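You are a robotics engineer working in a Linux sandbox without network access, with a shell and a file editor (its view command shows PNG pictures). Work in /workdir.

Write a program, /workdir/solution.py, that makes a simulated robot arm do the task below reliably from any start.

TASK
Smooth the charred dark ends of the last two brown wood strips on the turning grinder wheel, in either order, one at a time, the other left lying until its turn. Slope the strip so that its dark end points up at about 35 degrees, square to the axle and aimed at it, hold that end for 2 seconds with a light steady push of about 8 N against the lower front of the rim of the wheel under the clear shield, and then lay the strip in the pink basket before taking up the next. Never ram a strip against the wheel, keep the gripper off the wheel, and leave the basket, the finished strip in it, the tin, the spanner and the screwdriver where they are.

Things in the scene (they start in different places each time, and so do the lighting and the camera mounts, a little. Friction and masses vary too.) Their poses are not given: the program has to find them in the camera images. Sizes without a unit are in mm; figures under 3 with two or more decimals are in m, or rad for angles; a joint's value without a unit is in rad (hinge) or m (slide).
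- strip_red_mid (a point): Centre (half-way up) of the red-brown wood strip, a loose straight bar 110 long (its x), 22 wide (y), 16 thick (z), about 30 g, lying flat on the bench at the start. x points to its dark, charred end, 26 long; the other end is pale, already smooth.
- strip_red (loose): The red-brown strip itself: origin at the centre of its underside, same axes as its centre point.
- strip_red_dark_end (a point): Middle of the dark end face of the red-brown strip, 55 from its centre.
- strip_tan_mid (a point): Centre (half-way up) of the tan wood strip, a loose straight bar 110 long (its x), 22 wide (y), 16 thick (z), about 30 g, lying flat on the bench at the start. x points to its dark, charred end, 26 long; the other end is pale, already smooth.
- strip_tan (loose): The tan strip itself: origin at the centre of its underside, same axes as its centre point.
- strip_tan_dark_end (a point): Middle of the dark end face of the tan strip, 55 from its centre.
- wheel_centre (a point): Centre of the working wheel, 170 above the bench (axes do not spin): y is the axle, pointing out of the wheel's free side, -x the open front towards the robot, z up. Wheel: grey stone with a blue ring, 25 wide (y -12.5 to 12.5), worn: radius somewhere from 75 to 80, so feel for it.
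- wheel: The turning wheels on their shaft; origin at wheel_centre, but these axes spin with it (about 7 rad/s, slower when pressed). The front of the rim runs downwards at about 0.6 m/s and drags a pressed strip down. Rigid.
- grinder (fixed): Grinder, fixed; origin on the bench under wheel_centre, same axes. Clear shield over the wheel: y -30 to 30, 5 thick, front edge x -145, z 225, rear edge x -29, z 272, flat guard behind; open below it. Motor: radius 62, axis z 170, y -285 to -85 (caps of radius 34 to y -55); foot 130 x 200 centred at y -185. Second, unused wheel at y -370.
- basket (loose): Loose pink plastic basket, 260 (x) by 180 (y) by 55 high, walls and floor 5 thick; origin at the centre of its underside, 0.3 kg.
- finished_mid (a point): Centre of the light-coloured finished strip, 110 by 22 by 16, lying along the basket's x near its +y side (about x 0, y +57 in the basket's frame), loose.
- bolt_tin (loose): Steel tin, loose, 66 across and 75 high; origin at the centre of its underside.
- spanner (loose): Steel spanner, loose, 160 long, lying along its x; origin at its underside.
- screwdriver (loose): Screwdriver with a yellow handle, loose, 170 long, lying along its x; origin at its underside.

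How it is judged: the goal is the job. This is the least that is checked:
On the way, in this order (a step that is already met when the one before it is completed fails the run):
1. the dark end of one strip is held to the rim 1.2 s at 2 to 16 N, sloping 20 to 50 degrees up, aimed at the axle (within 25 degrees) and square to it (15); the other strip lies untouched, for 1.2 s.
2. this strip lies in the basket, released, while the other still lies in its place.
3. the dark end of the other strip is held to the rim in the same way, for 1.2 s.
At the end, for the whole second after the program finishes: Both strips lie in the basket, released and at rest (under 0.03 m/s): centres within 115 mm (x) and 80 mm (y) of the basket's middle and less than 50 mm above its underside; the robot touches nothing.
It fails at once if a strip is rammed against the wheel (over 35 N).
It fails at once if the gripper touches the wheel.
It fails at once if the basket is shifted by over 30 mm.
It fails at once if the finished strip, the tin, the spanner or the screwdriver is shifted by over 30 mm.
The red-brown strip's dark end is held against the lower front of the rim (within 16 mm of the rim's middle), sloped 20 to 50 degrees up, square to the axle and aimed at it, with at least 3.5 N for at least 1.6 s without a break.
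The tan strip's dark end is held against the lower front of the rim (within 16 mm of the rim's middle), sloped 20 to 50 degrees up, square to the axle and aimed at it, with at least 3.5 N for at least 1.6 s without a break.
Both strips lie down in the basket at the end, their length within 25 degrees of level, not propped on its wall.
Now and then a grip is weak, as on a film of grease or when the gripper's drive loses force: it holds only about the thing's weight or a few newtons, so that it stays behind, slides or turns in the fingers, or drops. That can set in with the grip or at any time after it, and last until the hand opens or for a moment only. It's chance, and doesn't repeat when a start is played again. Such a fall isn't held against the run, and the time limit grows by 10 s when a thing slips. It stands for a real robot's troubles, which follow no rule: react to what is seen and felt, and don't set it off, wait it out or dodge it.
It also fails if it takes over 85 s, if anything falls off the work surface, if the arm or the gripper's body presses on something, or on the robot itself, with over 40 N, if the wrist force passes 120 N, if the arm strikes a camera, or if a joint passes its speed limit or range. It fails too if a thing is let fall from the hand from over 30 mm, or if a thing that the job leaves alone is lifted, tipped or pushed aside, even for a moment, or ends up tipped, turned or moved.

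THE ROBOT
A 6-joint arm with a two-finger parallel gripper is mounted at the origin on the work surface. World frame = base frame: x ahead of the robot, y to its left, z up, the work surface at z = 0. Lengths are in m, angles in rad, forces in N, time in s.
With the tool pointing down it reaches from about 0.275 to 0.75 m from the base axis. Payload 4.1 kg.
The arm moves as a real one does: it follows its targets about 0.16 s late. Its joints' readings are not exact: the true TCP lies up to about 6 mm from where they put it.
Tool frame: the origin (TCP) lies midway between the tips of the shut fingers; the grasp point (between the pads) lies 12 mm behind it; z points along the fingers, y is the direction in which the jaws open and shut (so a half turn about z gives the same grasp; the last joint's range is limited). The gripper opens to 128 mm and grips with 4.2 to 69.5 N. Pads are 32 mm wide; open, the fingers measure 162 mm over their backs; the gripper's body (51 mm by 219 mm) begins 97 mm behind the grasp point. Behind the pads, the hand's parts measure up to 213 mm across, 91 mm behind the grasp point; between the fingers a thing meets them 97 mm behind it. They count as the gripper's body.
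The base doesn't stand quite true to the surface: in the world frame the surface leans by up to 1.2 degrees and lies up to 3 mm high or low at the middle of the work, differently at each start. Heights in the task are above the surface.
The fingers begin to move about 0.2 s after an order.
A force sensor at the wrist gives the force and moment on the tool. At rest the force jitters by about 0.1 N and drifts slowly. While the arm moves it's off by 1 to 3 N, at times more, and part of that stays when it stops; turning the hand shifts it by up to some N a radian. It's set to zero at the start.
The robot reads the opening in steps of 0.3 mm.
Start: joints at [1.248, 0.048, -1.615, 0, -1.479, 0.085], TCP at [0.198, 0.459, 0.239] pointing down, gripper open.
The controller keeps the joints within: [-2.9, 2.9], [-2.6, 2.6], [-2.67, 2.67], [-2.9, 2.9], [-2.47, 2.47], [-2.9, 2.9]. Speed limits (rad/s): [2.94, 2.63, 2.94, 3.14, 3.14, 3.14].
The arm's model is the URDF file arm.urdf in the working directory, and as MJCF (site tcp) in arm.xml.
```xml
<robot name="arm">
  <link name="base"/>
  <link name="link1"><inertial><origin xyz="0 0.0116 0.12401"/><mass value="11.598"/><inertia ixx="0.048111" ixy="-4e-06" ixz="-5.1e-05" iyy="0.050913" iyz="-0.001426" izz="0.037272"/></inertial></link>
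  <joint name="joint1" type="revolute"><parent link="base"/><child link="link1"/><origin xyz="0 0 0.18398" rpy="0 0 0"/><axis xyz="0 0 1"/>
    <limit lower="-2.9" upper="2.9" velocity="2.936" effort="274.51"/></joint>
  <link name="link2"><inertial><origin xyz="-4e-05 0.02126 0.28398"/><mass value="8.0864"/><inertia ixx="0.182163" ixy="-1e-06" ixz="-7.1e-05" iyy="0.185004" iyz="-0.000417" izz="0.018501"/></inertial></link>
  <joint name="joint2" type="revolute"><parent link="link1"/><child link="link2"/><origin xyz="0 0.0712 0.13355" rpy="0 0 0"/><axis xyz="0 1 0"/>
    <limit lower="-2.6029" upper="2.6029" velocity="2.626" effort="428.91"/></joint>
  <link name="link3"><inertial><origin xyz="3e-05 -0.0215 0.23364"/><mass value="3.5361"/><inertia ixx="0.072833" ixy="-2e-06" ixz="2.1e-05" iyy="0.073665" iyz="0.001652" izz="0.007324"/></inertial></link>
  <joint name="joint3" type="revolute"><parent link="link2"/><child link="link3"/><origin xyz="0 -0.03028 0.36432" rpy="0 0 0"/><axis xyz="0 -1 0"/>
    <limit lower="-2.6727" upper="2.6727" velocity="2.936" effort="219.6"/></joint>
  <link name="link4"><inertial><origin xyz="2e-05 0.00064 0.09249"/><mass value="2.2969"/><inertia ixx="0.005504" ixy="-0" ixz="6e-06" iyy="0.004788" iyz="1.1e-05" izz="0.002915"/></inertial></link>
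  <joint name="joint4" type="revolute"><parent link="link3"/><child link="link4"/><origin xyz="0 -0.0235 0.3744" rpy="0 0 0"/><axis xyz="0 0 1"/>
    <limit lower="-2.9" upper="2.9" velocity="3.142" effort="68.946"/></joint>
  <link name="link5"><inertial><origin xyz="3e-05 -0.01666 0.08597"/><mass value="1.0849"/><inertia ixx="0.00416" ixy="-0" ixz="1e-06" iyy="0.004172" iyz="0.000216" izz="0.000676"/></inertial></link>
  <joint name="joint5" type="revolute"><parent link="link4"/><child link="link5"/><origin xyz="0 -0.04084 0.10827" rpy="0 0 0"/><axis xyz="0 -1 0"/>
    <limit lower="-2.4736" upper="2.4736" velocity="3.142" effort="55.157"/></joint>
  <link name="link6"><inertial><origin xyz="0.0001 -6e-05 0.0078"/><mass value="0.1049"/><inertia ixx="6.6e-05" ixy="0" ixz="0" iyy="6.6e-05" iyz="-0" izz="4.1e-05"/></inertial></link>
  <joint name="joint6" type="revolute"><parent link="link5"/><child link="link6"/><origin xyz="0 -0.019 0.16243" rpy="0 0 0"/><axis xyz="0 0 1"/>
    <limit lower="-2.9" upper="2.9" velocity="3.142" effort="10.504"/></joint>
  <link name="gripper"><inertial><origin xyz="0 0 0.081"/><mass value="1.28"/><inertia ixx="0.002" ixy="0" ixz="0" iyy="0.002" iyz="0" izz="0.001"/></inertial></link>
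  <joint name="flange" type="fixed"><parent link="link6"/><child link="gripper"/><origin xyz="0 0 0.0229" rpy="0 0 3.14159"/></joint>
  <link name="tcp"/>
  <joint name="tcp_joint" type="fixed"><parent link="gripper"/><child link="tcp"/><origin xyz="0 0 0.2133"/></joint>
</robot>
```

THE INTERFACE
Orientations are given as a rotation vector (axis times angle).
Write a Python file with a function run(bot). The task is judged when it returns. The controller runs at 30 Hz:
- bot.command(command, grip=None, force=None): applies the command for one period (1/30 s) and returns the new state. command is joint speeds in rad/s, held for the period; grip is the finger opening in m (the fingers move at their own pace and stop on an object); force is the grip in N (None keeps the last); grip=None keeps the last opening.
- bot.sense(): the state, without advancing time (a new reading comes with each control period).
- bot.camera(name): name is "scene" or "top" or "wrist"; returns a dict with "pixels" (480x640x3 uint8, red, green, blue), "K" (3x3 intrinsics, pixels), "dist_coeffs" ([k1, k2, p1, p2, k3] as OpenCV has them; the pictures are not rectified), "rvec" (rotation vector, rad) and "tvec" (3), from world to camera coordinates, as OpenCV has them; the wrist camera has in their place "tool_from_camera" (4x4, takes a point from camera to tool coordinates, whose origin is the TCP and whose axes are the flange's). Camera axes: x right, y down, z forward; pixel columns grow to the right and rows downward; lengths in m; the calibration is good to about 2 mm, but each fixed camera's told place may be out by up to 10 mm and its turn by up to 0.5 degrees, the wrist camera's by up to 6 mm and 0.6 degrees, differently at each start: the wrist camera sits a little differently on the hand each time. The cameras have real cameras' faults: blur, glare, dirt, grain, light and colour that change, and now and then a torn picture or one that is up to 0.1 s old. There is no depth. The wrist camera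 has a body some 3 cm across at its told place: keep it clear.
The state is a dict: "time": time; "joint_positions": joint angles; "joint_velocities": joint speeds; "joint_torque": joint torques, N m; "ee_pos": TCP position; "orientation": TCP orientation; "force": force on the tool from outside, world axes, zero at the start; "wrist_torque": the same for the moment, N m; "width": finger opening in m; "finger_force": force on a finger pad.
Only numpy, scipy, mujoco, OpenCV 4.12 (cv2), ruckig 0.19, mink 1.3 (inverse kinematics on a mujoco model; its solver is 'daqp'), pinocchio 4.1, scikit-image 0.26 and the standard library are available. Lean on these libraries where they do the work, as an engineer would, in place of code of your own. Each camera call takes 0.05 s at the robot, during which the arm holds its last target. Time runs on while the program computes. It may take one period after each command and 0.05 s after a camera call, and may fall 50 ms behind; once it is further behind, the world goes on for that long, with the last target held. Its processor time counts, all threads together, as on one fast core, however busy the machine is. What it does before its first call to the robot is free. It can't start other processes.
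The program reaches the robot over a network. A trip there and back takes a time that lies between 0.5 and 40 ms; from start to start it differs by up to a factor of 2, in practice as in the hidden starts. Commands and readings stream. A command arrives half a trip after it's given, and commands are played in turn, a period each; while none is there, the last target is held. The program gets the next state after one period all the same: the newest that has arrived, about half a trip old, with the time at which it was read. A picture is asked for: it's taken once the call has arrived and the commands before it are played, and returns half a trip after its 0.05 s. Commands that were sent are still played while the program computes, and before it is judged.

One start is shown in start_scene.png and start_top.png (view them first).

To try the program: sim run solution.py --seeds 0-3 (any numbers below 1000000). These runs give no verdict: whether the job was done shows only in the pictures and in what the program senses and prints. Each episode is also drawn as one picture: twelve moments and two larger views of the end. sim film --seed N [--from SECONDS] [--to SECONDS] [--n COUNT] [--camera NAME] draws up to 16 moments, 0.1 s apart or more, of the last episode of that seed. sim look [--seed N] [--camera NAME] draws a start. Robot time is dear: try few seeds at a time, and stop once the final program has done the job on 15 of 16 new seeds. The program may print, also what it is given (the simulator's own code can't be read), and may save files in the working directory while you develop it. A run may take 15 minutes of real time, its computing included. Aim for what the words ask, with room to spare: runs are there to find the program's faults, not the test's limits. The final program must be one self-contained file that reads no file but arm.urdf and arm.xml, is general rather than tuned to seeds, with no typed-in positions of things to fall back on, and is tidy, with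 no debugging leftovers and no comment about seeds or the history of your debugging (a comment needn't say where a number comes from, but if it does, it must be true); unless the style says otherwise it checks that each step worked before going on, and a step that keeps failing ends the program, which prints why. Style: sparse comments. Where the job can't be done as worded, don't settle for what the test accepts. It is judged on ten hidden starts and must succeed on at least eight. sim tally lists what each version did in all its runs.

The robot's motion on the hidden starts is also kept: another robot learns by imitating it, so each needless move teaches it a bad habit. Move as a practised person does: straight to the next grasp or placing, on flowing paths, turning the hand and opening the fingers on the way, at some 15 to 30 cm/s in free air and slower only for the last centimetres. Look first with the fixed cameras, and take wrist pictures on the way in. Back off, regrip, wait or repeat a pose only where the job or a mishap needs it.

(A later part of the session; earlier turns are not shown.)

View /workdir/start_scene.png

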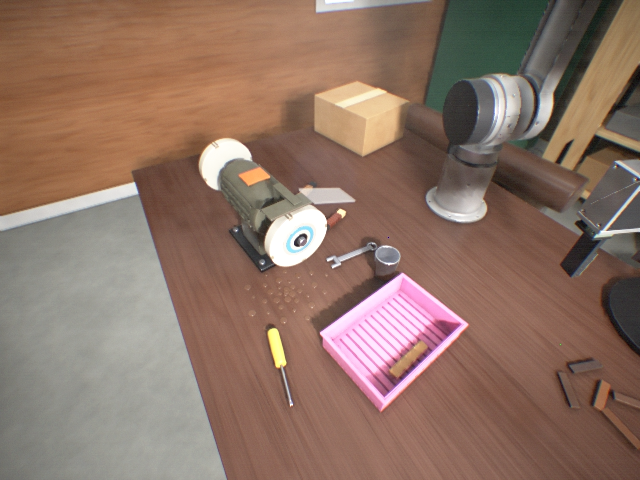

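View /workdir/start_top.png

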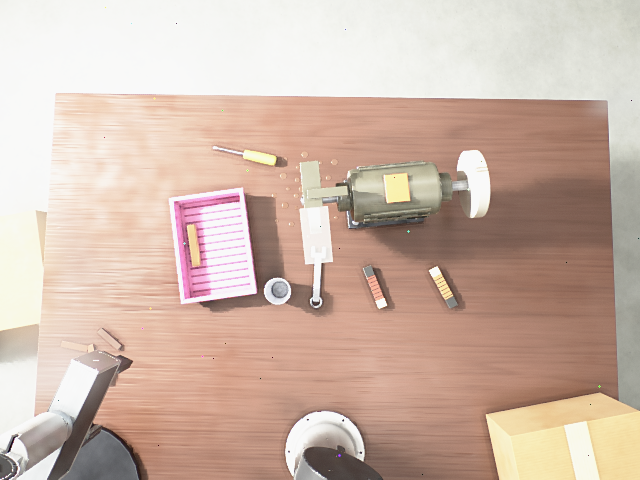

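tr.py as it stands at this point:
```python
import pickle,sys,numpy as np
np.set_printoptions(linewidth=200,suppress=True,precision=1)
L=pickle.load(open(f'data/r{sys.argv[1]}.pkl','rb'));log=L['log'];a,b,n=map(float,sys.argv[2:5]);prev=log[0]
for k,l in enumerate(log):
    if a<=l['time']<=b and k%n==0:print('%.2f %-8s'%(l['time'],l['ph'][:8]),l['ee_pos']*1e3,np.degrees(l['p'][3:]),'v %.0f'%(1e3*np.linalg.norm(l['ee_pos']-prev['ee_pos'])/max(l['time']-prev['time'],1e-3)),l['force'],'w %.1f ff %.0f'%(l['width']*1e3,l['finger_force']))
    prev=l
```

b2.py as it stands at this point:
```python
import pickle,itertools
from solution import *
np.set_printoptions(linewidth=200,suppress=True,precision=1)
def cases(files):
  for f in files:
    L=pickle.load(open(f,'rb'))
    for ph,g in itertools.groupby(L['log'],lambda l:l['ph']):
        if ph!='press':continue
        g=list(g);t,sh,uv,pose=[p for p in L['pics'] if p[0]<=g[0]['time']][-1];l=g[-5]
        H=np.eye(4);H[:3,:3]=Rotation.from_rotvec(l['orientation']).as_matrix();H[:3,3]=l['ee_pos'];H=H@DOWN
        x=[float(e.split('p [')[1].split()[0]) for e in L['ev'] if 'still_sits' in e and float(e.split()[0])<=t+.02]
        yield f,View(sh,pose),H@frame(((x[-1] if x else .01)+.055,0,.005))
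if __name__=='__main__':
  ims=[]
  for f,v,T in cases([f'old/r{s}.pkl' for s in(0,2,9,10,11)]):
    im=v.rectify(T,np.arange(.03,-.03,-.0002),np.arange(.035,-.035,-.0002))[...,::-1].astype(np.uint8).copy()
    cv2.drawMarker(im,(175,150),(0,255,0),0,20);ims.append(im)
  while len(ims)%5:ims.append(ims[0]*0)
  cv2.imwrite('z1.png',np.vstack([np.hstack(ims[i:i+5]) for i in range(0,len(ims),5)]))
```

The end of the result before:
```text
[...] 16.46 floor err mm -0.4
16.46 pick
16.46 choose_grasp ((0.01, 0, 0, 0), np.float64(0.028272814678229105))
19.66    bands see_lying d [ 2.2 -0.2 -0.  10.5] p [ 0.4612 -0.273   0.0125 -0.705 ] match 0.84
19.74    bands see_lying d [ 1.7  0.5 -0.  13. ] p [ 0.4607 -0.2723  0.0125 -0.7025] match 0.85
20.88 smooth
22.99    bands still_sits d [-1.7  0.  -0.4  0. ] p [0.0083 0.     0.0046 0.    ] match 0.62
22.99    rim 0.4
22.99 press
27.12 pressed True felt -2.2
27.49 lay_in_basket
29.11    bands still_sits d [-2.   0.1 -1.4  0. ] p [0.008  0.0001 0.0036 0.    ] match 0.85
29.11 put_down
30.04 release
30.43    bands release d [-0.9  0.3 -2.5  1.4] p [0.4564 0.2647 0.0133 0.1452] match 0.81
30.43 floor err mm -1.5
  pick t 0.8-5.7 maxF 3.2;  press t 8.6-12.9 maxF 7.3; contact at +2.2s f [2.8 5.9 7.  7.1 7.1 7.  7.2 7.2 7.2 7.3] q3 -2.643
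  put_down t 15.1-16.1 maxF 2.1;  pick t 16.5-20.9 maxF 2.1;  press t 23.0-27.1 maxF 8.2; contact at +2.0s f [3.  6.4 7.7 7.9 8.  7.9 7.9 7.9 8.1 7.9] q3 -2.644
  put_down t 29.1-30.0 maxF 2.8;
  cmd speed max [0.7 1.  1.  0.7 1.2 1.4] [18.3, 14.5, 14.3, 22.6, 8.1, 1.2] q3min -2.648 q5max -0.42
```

```bash
cd /workdir; python tr.py 6 4.6 6.1 2; echo; python tr.py 0 4.4 5.3 2; echo; python tr.py 0 8.2 13.3 3; echo; python tr.py 0 26 27.5 2; python - <<'E'
from b2 import *
ims=[]
for f,v,T in cases([f'data/r{s}.pkl' for s in(0,1,6,12)]):
    im=v.rectify(T,np.arange(.03,-.03,-.0002),np.arange(.035,-.035,-.0002))[...,::-1].astype(np.uint8).copy()
    cv2.drawMarker(im,(175,150),(0,255,0),0,20);ims.append(im)
cv2.imwrite('z1.png',np.vstack([np.hstack(ims[i:i+4]) for i in range(0,len(ims),4)]))
E
```

View /workdir/z1.png

```text
4.61 pick     [ 447.4 -125.2    9.7] [-6.4  0. ] v 63 [ 1.5 -3.3 -0.6] w 51.9 ff 0
4.67 pick     [ 447.2 -125.2    7.6] [-6.4  0. ] v 21 [ 1.5 -3.2 -0.3] w 51.9 ff 0
4.74 pick     [ 448.2 -125.3    7.7] [-6.4  0. ] v 19 [ 1.8 -3.2  0.2] w 51.9 ff 0
4.81 pick     [ 449.  -125.5    8.2] [-6.4  0. ] v 16 [ 1.9 -3.2  0.2] w 51.6 ff 0
4.88 pick     [ 449.7 -125.6    8.7] [-6.4  0. ] v 11 [ 1.9 -3.1  0.1] w 43.3 ff 0
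4.94 pick     [ 450.1 -125.7    8.9] [-6.4  0. ] v 3 [ 1.7 -3.2  0.1] w 30.7 ff 0
5.01 pick     [ 450.2 -125.7    9. ] [-6.4  0. ] v 2 [ 1.5 -3.1 -0.2] w 21.8 ff 60
5.08 smooth   [ 450.2 -125.7    9. ] [-6.4  0. ] v 1 [ 0.7 -2.7  4.8] w 21.8 ff 60
5.14 smooth   [ 450.4 -125.8    9. ] [-6.4  0. ] v 2 [ 0.3 -2.6  6.2] w 21.8 ff 60
5.21 smooth   [ 450.3 -125.8    9. ] [-6.4  0. ] v 1 [ 1.4 -3.3 -0.5] w 21.8 ff 25
5.28 smooth   [ 449.4 -125.6    9.5] [-6.3  0.1] v 26 [ 2.6 -3.2 -1. ] w 22.1 ff 3
5.34 smooth   [ 446.3 -125.2   11.7] [-6.2  0.2] v 67 [ 2.8 -3.  -1.8] w 22.1 ff 2
5.41 smooth   [ 441.5 -124.9   16.6] [-5.8  0.7] v 116 [ 3.1 -3.3 -1.4] w 22.1 ff 1
5.47 smooth   [ 435.1 -124.5   24.6] [-5.1  1.6] v 165 [ 3.6 -3.9 -0.4] w 16.7 ff 0
5.54 smooth   [ 427.  -123.5   35. ] [-4.   3.3] v 208 [ 3.  -4.1  1.1] w 4.0 ff 0
5.61 smooth   [ 417.7 -121.2   46.7] [-2.6  5.5] v 232 [ 2.1 -4.   0.7] w 1.1 ff 0
5.67 smooth   [ 408.6 -116.2   58.2] [-1.4  7.7] v 230 [ 2.3 -3.6  2.1] w 0.5 ff 0
5.74 smooth   [ 401.3 -108.7   67.7] [-0.5  9.3] v 202 [ 0.4 -3.1  1.7] w 0.5 ff 0
5.81 smooth   [ 397.7 -100.2   74.6] [ 0.1 10.5] v 163 [ 0.2 -2.9  2. ] w 0.5 ff 0
5.88 smooth   [396.8 -92.5  78.8] [ 0.4 11.1] v 124 [ 1.4 -2.2  1.2] w 0.5 ff 0
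5.94 smooth   [397.4 -86.4  80.9] [ 0.5 11.3] v 87 [ 1.2 -1.7  1.4] w 0.5 ff 0
6.01 smooth   [398.4 -82.4  81.4] [ 0.5 11.4] v 55 [ 1.4 -2.3  0.9] w 0.5 ff 0
6.08 find_aga [399.1 -80.3  80.7] [ 0.5 11.4] v 31 [ 1.6 -2.4  1.4] w 0.5 ff 0

4.42 pick     [ 463.1 -128.8   25.2] [128.5  -0. ] v 137 [-5.4 -1.7 -0. ] w 51.9 ff 0
4.48 pick     [ 463.3 -129.1   16.9] [128.5  -0. ] v 120 [-5.2 -1.5 -0.7] w 51.9 ff 0
4.55 pick     [ 462.9 -129.1   10.4] [128.5  -0. ] v 90 [-4.8 -1.3 -1.1] w 51.9 ff 0
4.62 pick     [ 462.3 -129.1    6.6] [128.5  -0. ] v 47 [-5.7 -2.  -0.8] w 51.9 ff 0
4.68 pick     [ 462.6 -129.2    5.4] [128.5  -0. ] v 13 [-5.9 -2.2 -0.2] w 51.9 ff 0
4.75 pick     [ 463.7 -129.4    5.7] [128.5  -0. ] v 17 [-5.4 -2.2  0.1] w 51.9 ff 0
4.82 pick     [ 464.5 -129.5    6.3] [128.5  -0. ] v 16 [-5.3 -1.9 -0.1] w 51.6 ff 0
4.88 pick     [ 465.1 -129.6    6.7] [128.5  -0. ] v 9 [-5.3 -2.   0.1] w 43.3 ff 0
4.95 pick     [ 465.3 -129.6    6.8] [128.5  -0. ] v 3 [-5.3 -1.7 -0.1] w 30.7 ff 0
5.02 pick     [ 465.4 -129.7    6.8] [128.5  -0. ] v 2 [-5.5 -2.  -0.2] w 21.8 ff 60
5.08 smooth   [ 465.4 -129.7    6.8] [128.5   0. ] v 1 [-6.8 -1.   6.1] w 21.8 ff 60
5.15 smooth   [ 465.5 -129.8    6.8] [128.5   0. ] v 2 [-7.1 -1.1  6.5] w 21.8 ff 60
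5.22 smooth   [ 465.6 -129.8    6.8] [128.3   0. ] v 1 [-4.8 -2.1  0.5] w 21.8 ff 60
5.28 smooth   [ 464.5 -129.6    7.4] [127.6   0.1] v 26 [-4.8 -2.1 -1.2] w 21.8 ff 60

8.23 press    [514.4  11.2  76.9] [-0.3 35. ] v 53 [ 3.3 -4.   3.1] w 21.8 ff 16
8.33 press    [518.7  11.3  80. ] [-0.3 35. ] v 49 [ 3.9 -4.8  3.3] w 21.8 ff 16
8.43 press    [520.8  11.1  81.4] [-0.3 35. ] v 13 [ 3.6 -4.3  3. ] w 21.8 ff 16
8.53 press    [520.8  10.8  81.4] [-0.3 35. ] v 3 [ 3.5 -3.9  2.6] w 21.8 ff 16
8.63 press    [521.   10.7  81.6] [-0.3 35. ] v 7 [ 3.4 -4.4  2.3] w 21.8 ff 16
8.73 press    [521.9  10.8  82.5] [-0.3 35. ] v 14 [ 3.8 -4.   2.9] w 21.8 ff 16
8.83 press    [522.8  10.8  83.1] [-0.3 35. ] v 10 [ 3.5 -4.   2.6] w 21.8 ff 16
8.93 press    [523.4  10.8  83.4] [-0.3 35. ] v 4 [ 3.2 -4.1  2.7] w 21.8 ff 16
9.03 press    [523.8  10.7  83.6] [-0.3 35. ] v 5 [ 3.4 -4.4  3. ] w 21.8 ff 16
9.13 press    [524.4  10.7  84. ] [-0.3 35. ] v 8 [ 3.4 -4.2  2.8] w 21.8 ff 16
9.23 press    [525.1  10.7  84.5] [-0.3 35. ] v 9 [ 3.4 -4.1  2.6] w 21.8 ff 16
9.33 press    [525.7  10.7  84.9] [-0.3 35. ] v 7 [ 3.6 -4.1  2.7] w 21.8 ff 16
9.43 press    [526.   10.7  85.1] [-0.3 35. ] v 2 [ 2.8 -4.1  2.1] w 21.8 ff 16
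9.53 press    [526.5  10.7  85.4] [-0.3 35. ] v 7 [ 3.  -4.2  1.8] w 21.8 ff 16
9.63 press    [527.2  10.7  85.9] [-0.3 35. ] v 9 [ 3.2 -4.2  2.1] w 21.8 ff 16
9.73 press    [527.9  10.7  86.5] [-0.3 35. ] v 9 [ 3.1 -4.3  2.1] w 21.8 ff 16
9.83 press    [528.6  10.7  87. ] [-0.3 35. ] v 7 [ 3.2 -4.2  2.5] w 21.8 ff 16
9.93 press    [529.2  10.8  87.4] [-0.3 35. ] v 8 [ 3.  -4.2  2.5] w 21.8 ff 16
10.03 press    [529.7  10.7  87.7] [-0.3 35. ] v 7 [ 3.2 -4.   2.2] w 21.8 ff 16
10.13 press    [530.3  10.7  88.1] [-0.3 35. ] v 7 [ 3.5 -4.   2.3] w 21.8 ff 16
10.23 press    [530.9  10.7  88.6] [-0.3 35. ] v 8 [ 3.2 -4.1  2.4] w 21.8 ff 16
10.33 press    [531.4  10.7  88.9] [-0.3 35. ] v 7 [ 3.5 -4.2  2.4] w 21.8 ff 16
10.43 press    [532.   10.7  89.3] [-0.3 35. ] v 7 [ 3.4 -4.1  2.5] w 21.8 ff 16
10.53 press    [532.5  10.7  89.7] [-0.3 35. ] v 5 [ 3.1 -3.9  1.9] w 21.5 ff 60
10.63 press    [532.7  10.6  89.7] [-0.3 35. ] v 2 [ 2.3 -4.2  0.9] w 21.5 ff 60
10.73 press    [532.8  10.5  89.7] [-0.3 35. ] v 2 [ 1.4 -4.1 -0.6] w 21.5 ff 60
10.83 press    [533.   10.4  89.6] [-0.3 35. ] v 2 [ 0.6 -4.1 -1.6] w 21.5 ff 60
10.93 press    [533.   10.4  89.6] [-0.3 35. ] v 0 [ 0.3 -4.1 -2.2] w 21.5 ff 60
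11.03 press    [533.1  10.4  89.7] [-0.3 35. ] v 0 [-0.5 -4.  -3.2] w 21.5 ff 60
11.13 press    [533.1  10.4  89.7] [-0.3 35. ] v 0 [-1.  -4.2 -4.5] w 21.5 ff 60
11.23 press    [533.1  10.4  89.8] [-0.3 35. ] v 0 [-1.8 -3.9 -5.7] w 21.5 ff 60
11.33 press    [533.1  10.4  89.8] [-0.3 35. ] v 1 [-2.  -4.  -5.7] w 21.5 ff 60
11.43 press    [533.1  10.4  89.8] [-0.3 35. ] v 1 [-1.9 -3.8 -5.7] w 21.5 ff 60
11.53 press    [533.2  10.4  89.8] [-0.3 35. ] v 1 [-2.  -4.1 -5.6] w 21.5 ff 60
11.63 press    [533.1  10.4  89.8] [-0.3 35. ] v 1 [-2.  -4.1 -5.6] w 21.5 ff 60
11.73 press    [533.2  10.4  89.9] [-0.3 35. ] v 1 [-1.9 -4.  -5.8] w 21.5 ff 60
11.83 press    [533.1  10.4  89.8] [-0.3 35. ] v 1 [-2.  -4.  -5.8] w 21.5 ff 60
11.93 press    [533.1  10.4  89.8] [-0.3 35. ] v 1 [-1.9 -4.  -5.7] w 21.5 ff 60
12.03 press    [533.1  10.4  89.8] [-0.3 35. ] v 1 [-1.9 -4.1 -5.8] w 21.5 ff 60
12.13 press    [533.1  10.4  89.8] [-0.3 35. ] v 1 [-2.  -4.  -5.8] w 21.5 ff 60
12.23 press    [533.1  10.4  89.8] [-0.3 35. ] v 1 [-1.9 -3.9 -5.8] w 21.5 ff 60
12.33 press    [533.1  10.4  89.8] [-0.3 35. ] v 1 [-1.8 -3.9 -5.7] w 21.5 ff 60
12.43 press    [533.1  10.4  89.8] [-0.3 35. ] v 1 [-2.  -3.9 -5.8] w 21.5 ff 60
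12.53 press    [533.1  10.4  89.8] [-0.3 35. ] v 1 [-1.9 -3.9 -5.7] w 21.5 ff 60
12.63 press    [533.1  10.4  89.8] [-0.3 35. ] v 1 [-2.  -4.  -5.6] w 21.5 ff 60
12.73 press    [533.1  10.4  89.8] [-0.3 35. ] v 1 [-2.  -4.  -5.8] w 21.5 ff 60
12.83 press    [533.1  10.4  89.8] [-0.3 35. ] v 0 [-1.9 -4.  -5.7] w 21.5 ff 60
12.93 smooth   [533.1  10.4  89.8] [-0.3 35. ] v 0 [-1.9 -3.9 -5.6] w 21.5 ff 60
13.03 smooth   [533.1  10.4  89.8] [-0.3 35. ] v 1 [-1.4 -4.  -4.9] w 21.5 ff 60
13.13 smooth   [533.   10.5  89.7] [-0.3 35. ] v 1 [-0.  -4.  -2.8] w 21.5 ff 60
13.23 smooth   [531.9  10.7  89.3] [-0.3 35. ] v 25 [ 4.7 -4.   3.2] w 21.5 ff 60

26.04 press    [505.1  10.6  71.9] [-0.3 35. ] v 64 [ 3.4 -4.5  3.3] w 21.8 ff 60
26.11 press    [508.3  10.5  73.7] [-0.3 35. ] v 53 [ 4.  -4.5  3.3] w 21.8 ff 60
26.18 press    [510.9  10.3  75. ] [-0.3 35. ] v 44 [ 3.5 -4.   2.5] w 21.8 ff 60
26.24 press    [513.5  10.1  76.4] [-0.3 35. ] v 45 [ 3.  -4.2  3. ] w 21.8 ff 60
26.31 press    [516.4  10.1  78.2] [-0.3 35. ] v 53 [ 3.5 -4.2  2.4] w 21.8 ff 60
26.38 press    [519.6  10.1  80.5] [-0.3 35. ] v 61 [ 3.6 -4.8  3.1] w 21.8 ff 60
26.44 press    [522.9  10.1  83. ] [-0.3 35. ] v 63 [ 3.7 -4.6  2.8] w 21.8 ff 60
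26.51 press    [526.1  10.1  85.3] [-0.3 35. ] v 58 [ 3.9 -3.8  3.2] w 21.8 ff 60
26.57 press    [528.   10.   86.5] [-0.3 35. ] v 16 [ 0.9 -4.3 -0.8] w 21.8 ff 60
26.64 press    [528.1   9.8  86.2] [-0.3 35. ] v 6 [ 0.4 -4.1 -0.4] w 21.8 ff 60
26.71 press    [528.2   9.8  86.1] [-0.3 35. ] v 1 [ 2.1 -4.1  1.3] w 21.8 ff 60
26.77 press    [528.2   9.8  86.1] [-0.3 35. ] v 1 [ 1.2 -4.1  0.6] w 21.8 ff 60
26.84 press    [528.2   9.9  86.2] [-0.3 35. ] v 1 [-0.1 -4.2 -0.4] w 21.8 ff 60
26.91 press    [528.2   9.9  86.2] [-0.3 35. ] v 0 [-0.8 -4.1 -1.3] w 21.8 ff 60
26.98 press    [528.2   9.9  86.2] [-0.3 35. ] v 1 [-1.9 -4.2 -2.3] w 21.8 ff 60
27.04 press    [528.1   9.8  86.3] [-0.3 35. ] v 1 [-2.4 -4.2 -2.7] w 21.8 ff 60
27.11 press    [528.1   9.8  86.2] [-0.3 35. ] v 2 [-2.4 -4.1 -3. ] w 21.8 ff 60
27.18 press    [528.1   9.9  86.3] [-0.3 35. ] v 1 [-2.4 -4.1 -3. ] w 21.8 ff 60
27.24 press    [528.1   9.8  86.3] [-0.3 35. ] v 0 [-2.4 -4.  -3. ] w 21.8 ff 60
27.31 press    [528.1   9.8  86.3] [-0.3 35. ] v 1 [-2.4 -4.2 -3. ] w 21.8 ff 60
27.38 press    [528.1   9.8  86.3] [-0.3 35. ] v 1 [-2.4 -4.1 -3. ] w 21.8 ff 60
27.44 press    [528.1   9.8  86.3] [-0.3 35. ] v 0 [-2.5 -4.  -3. ] w 21.8 ff 60
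```

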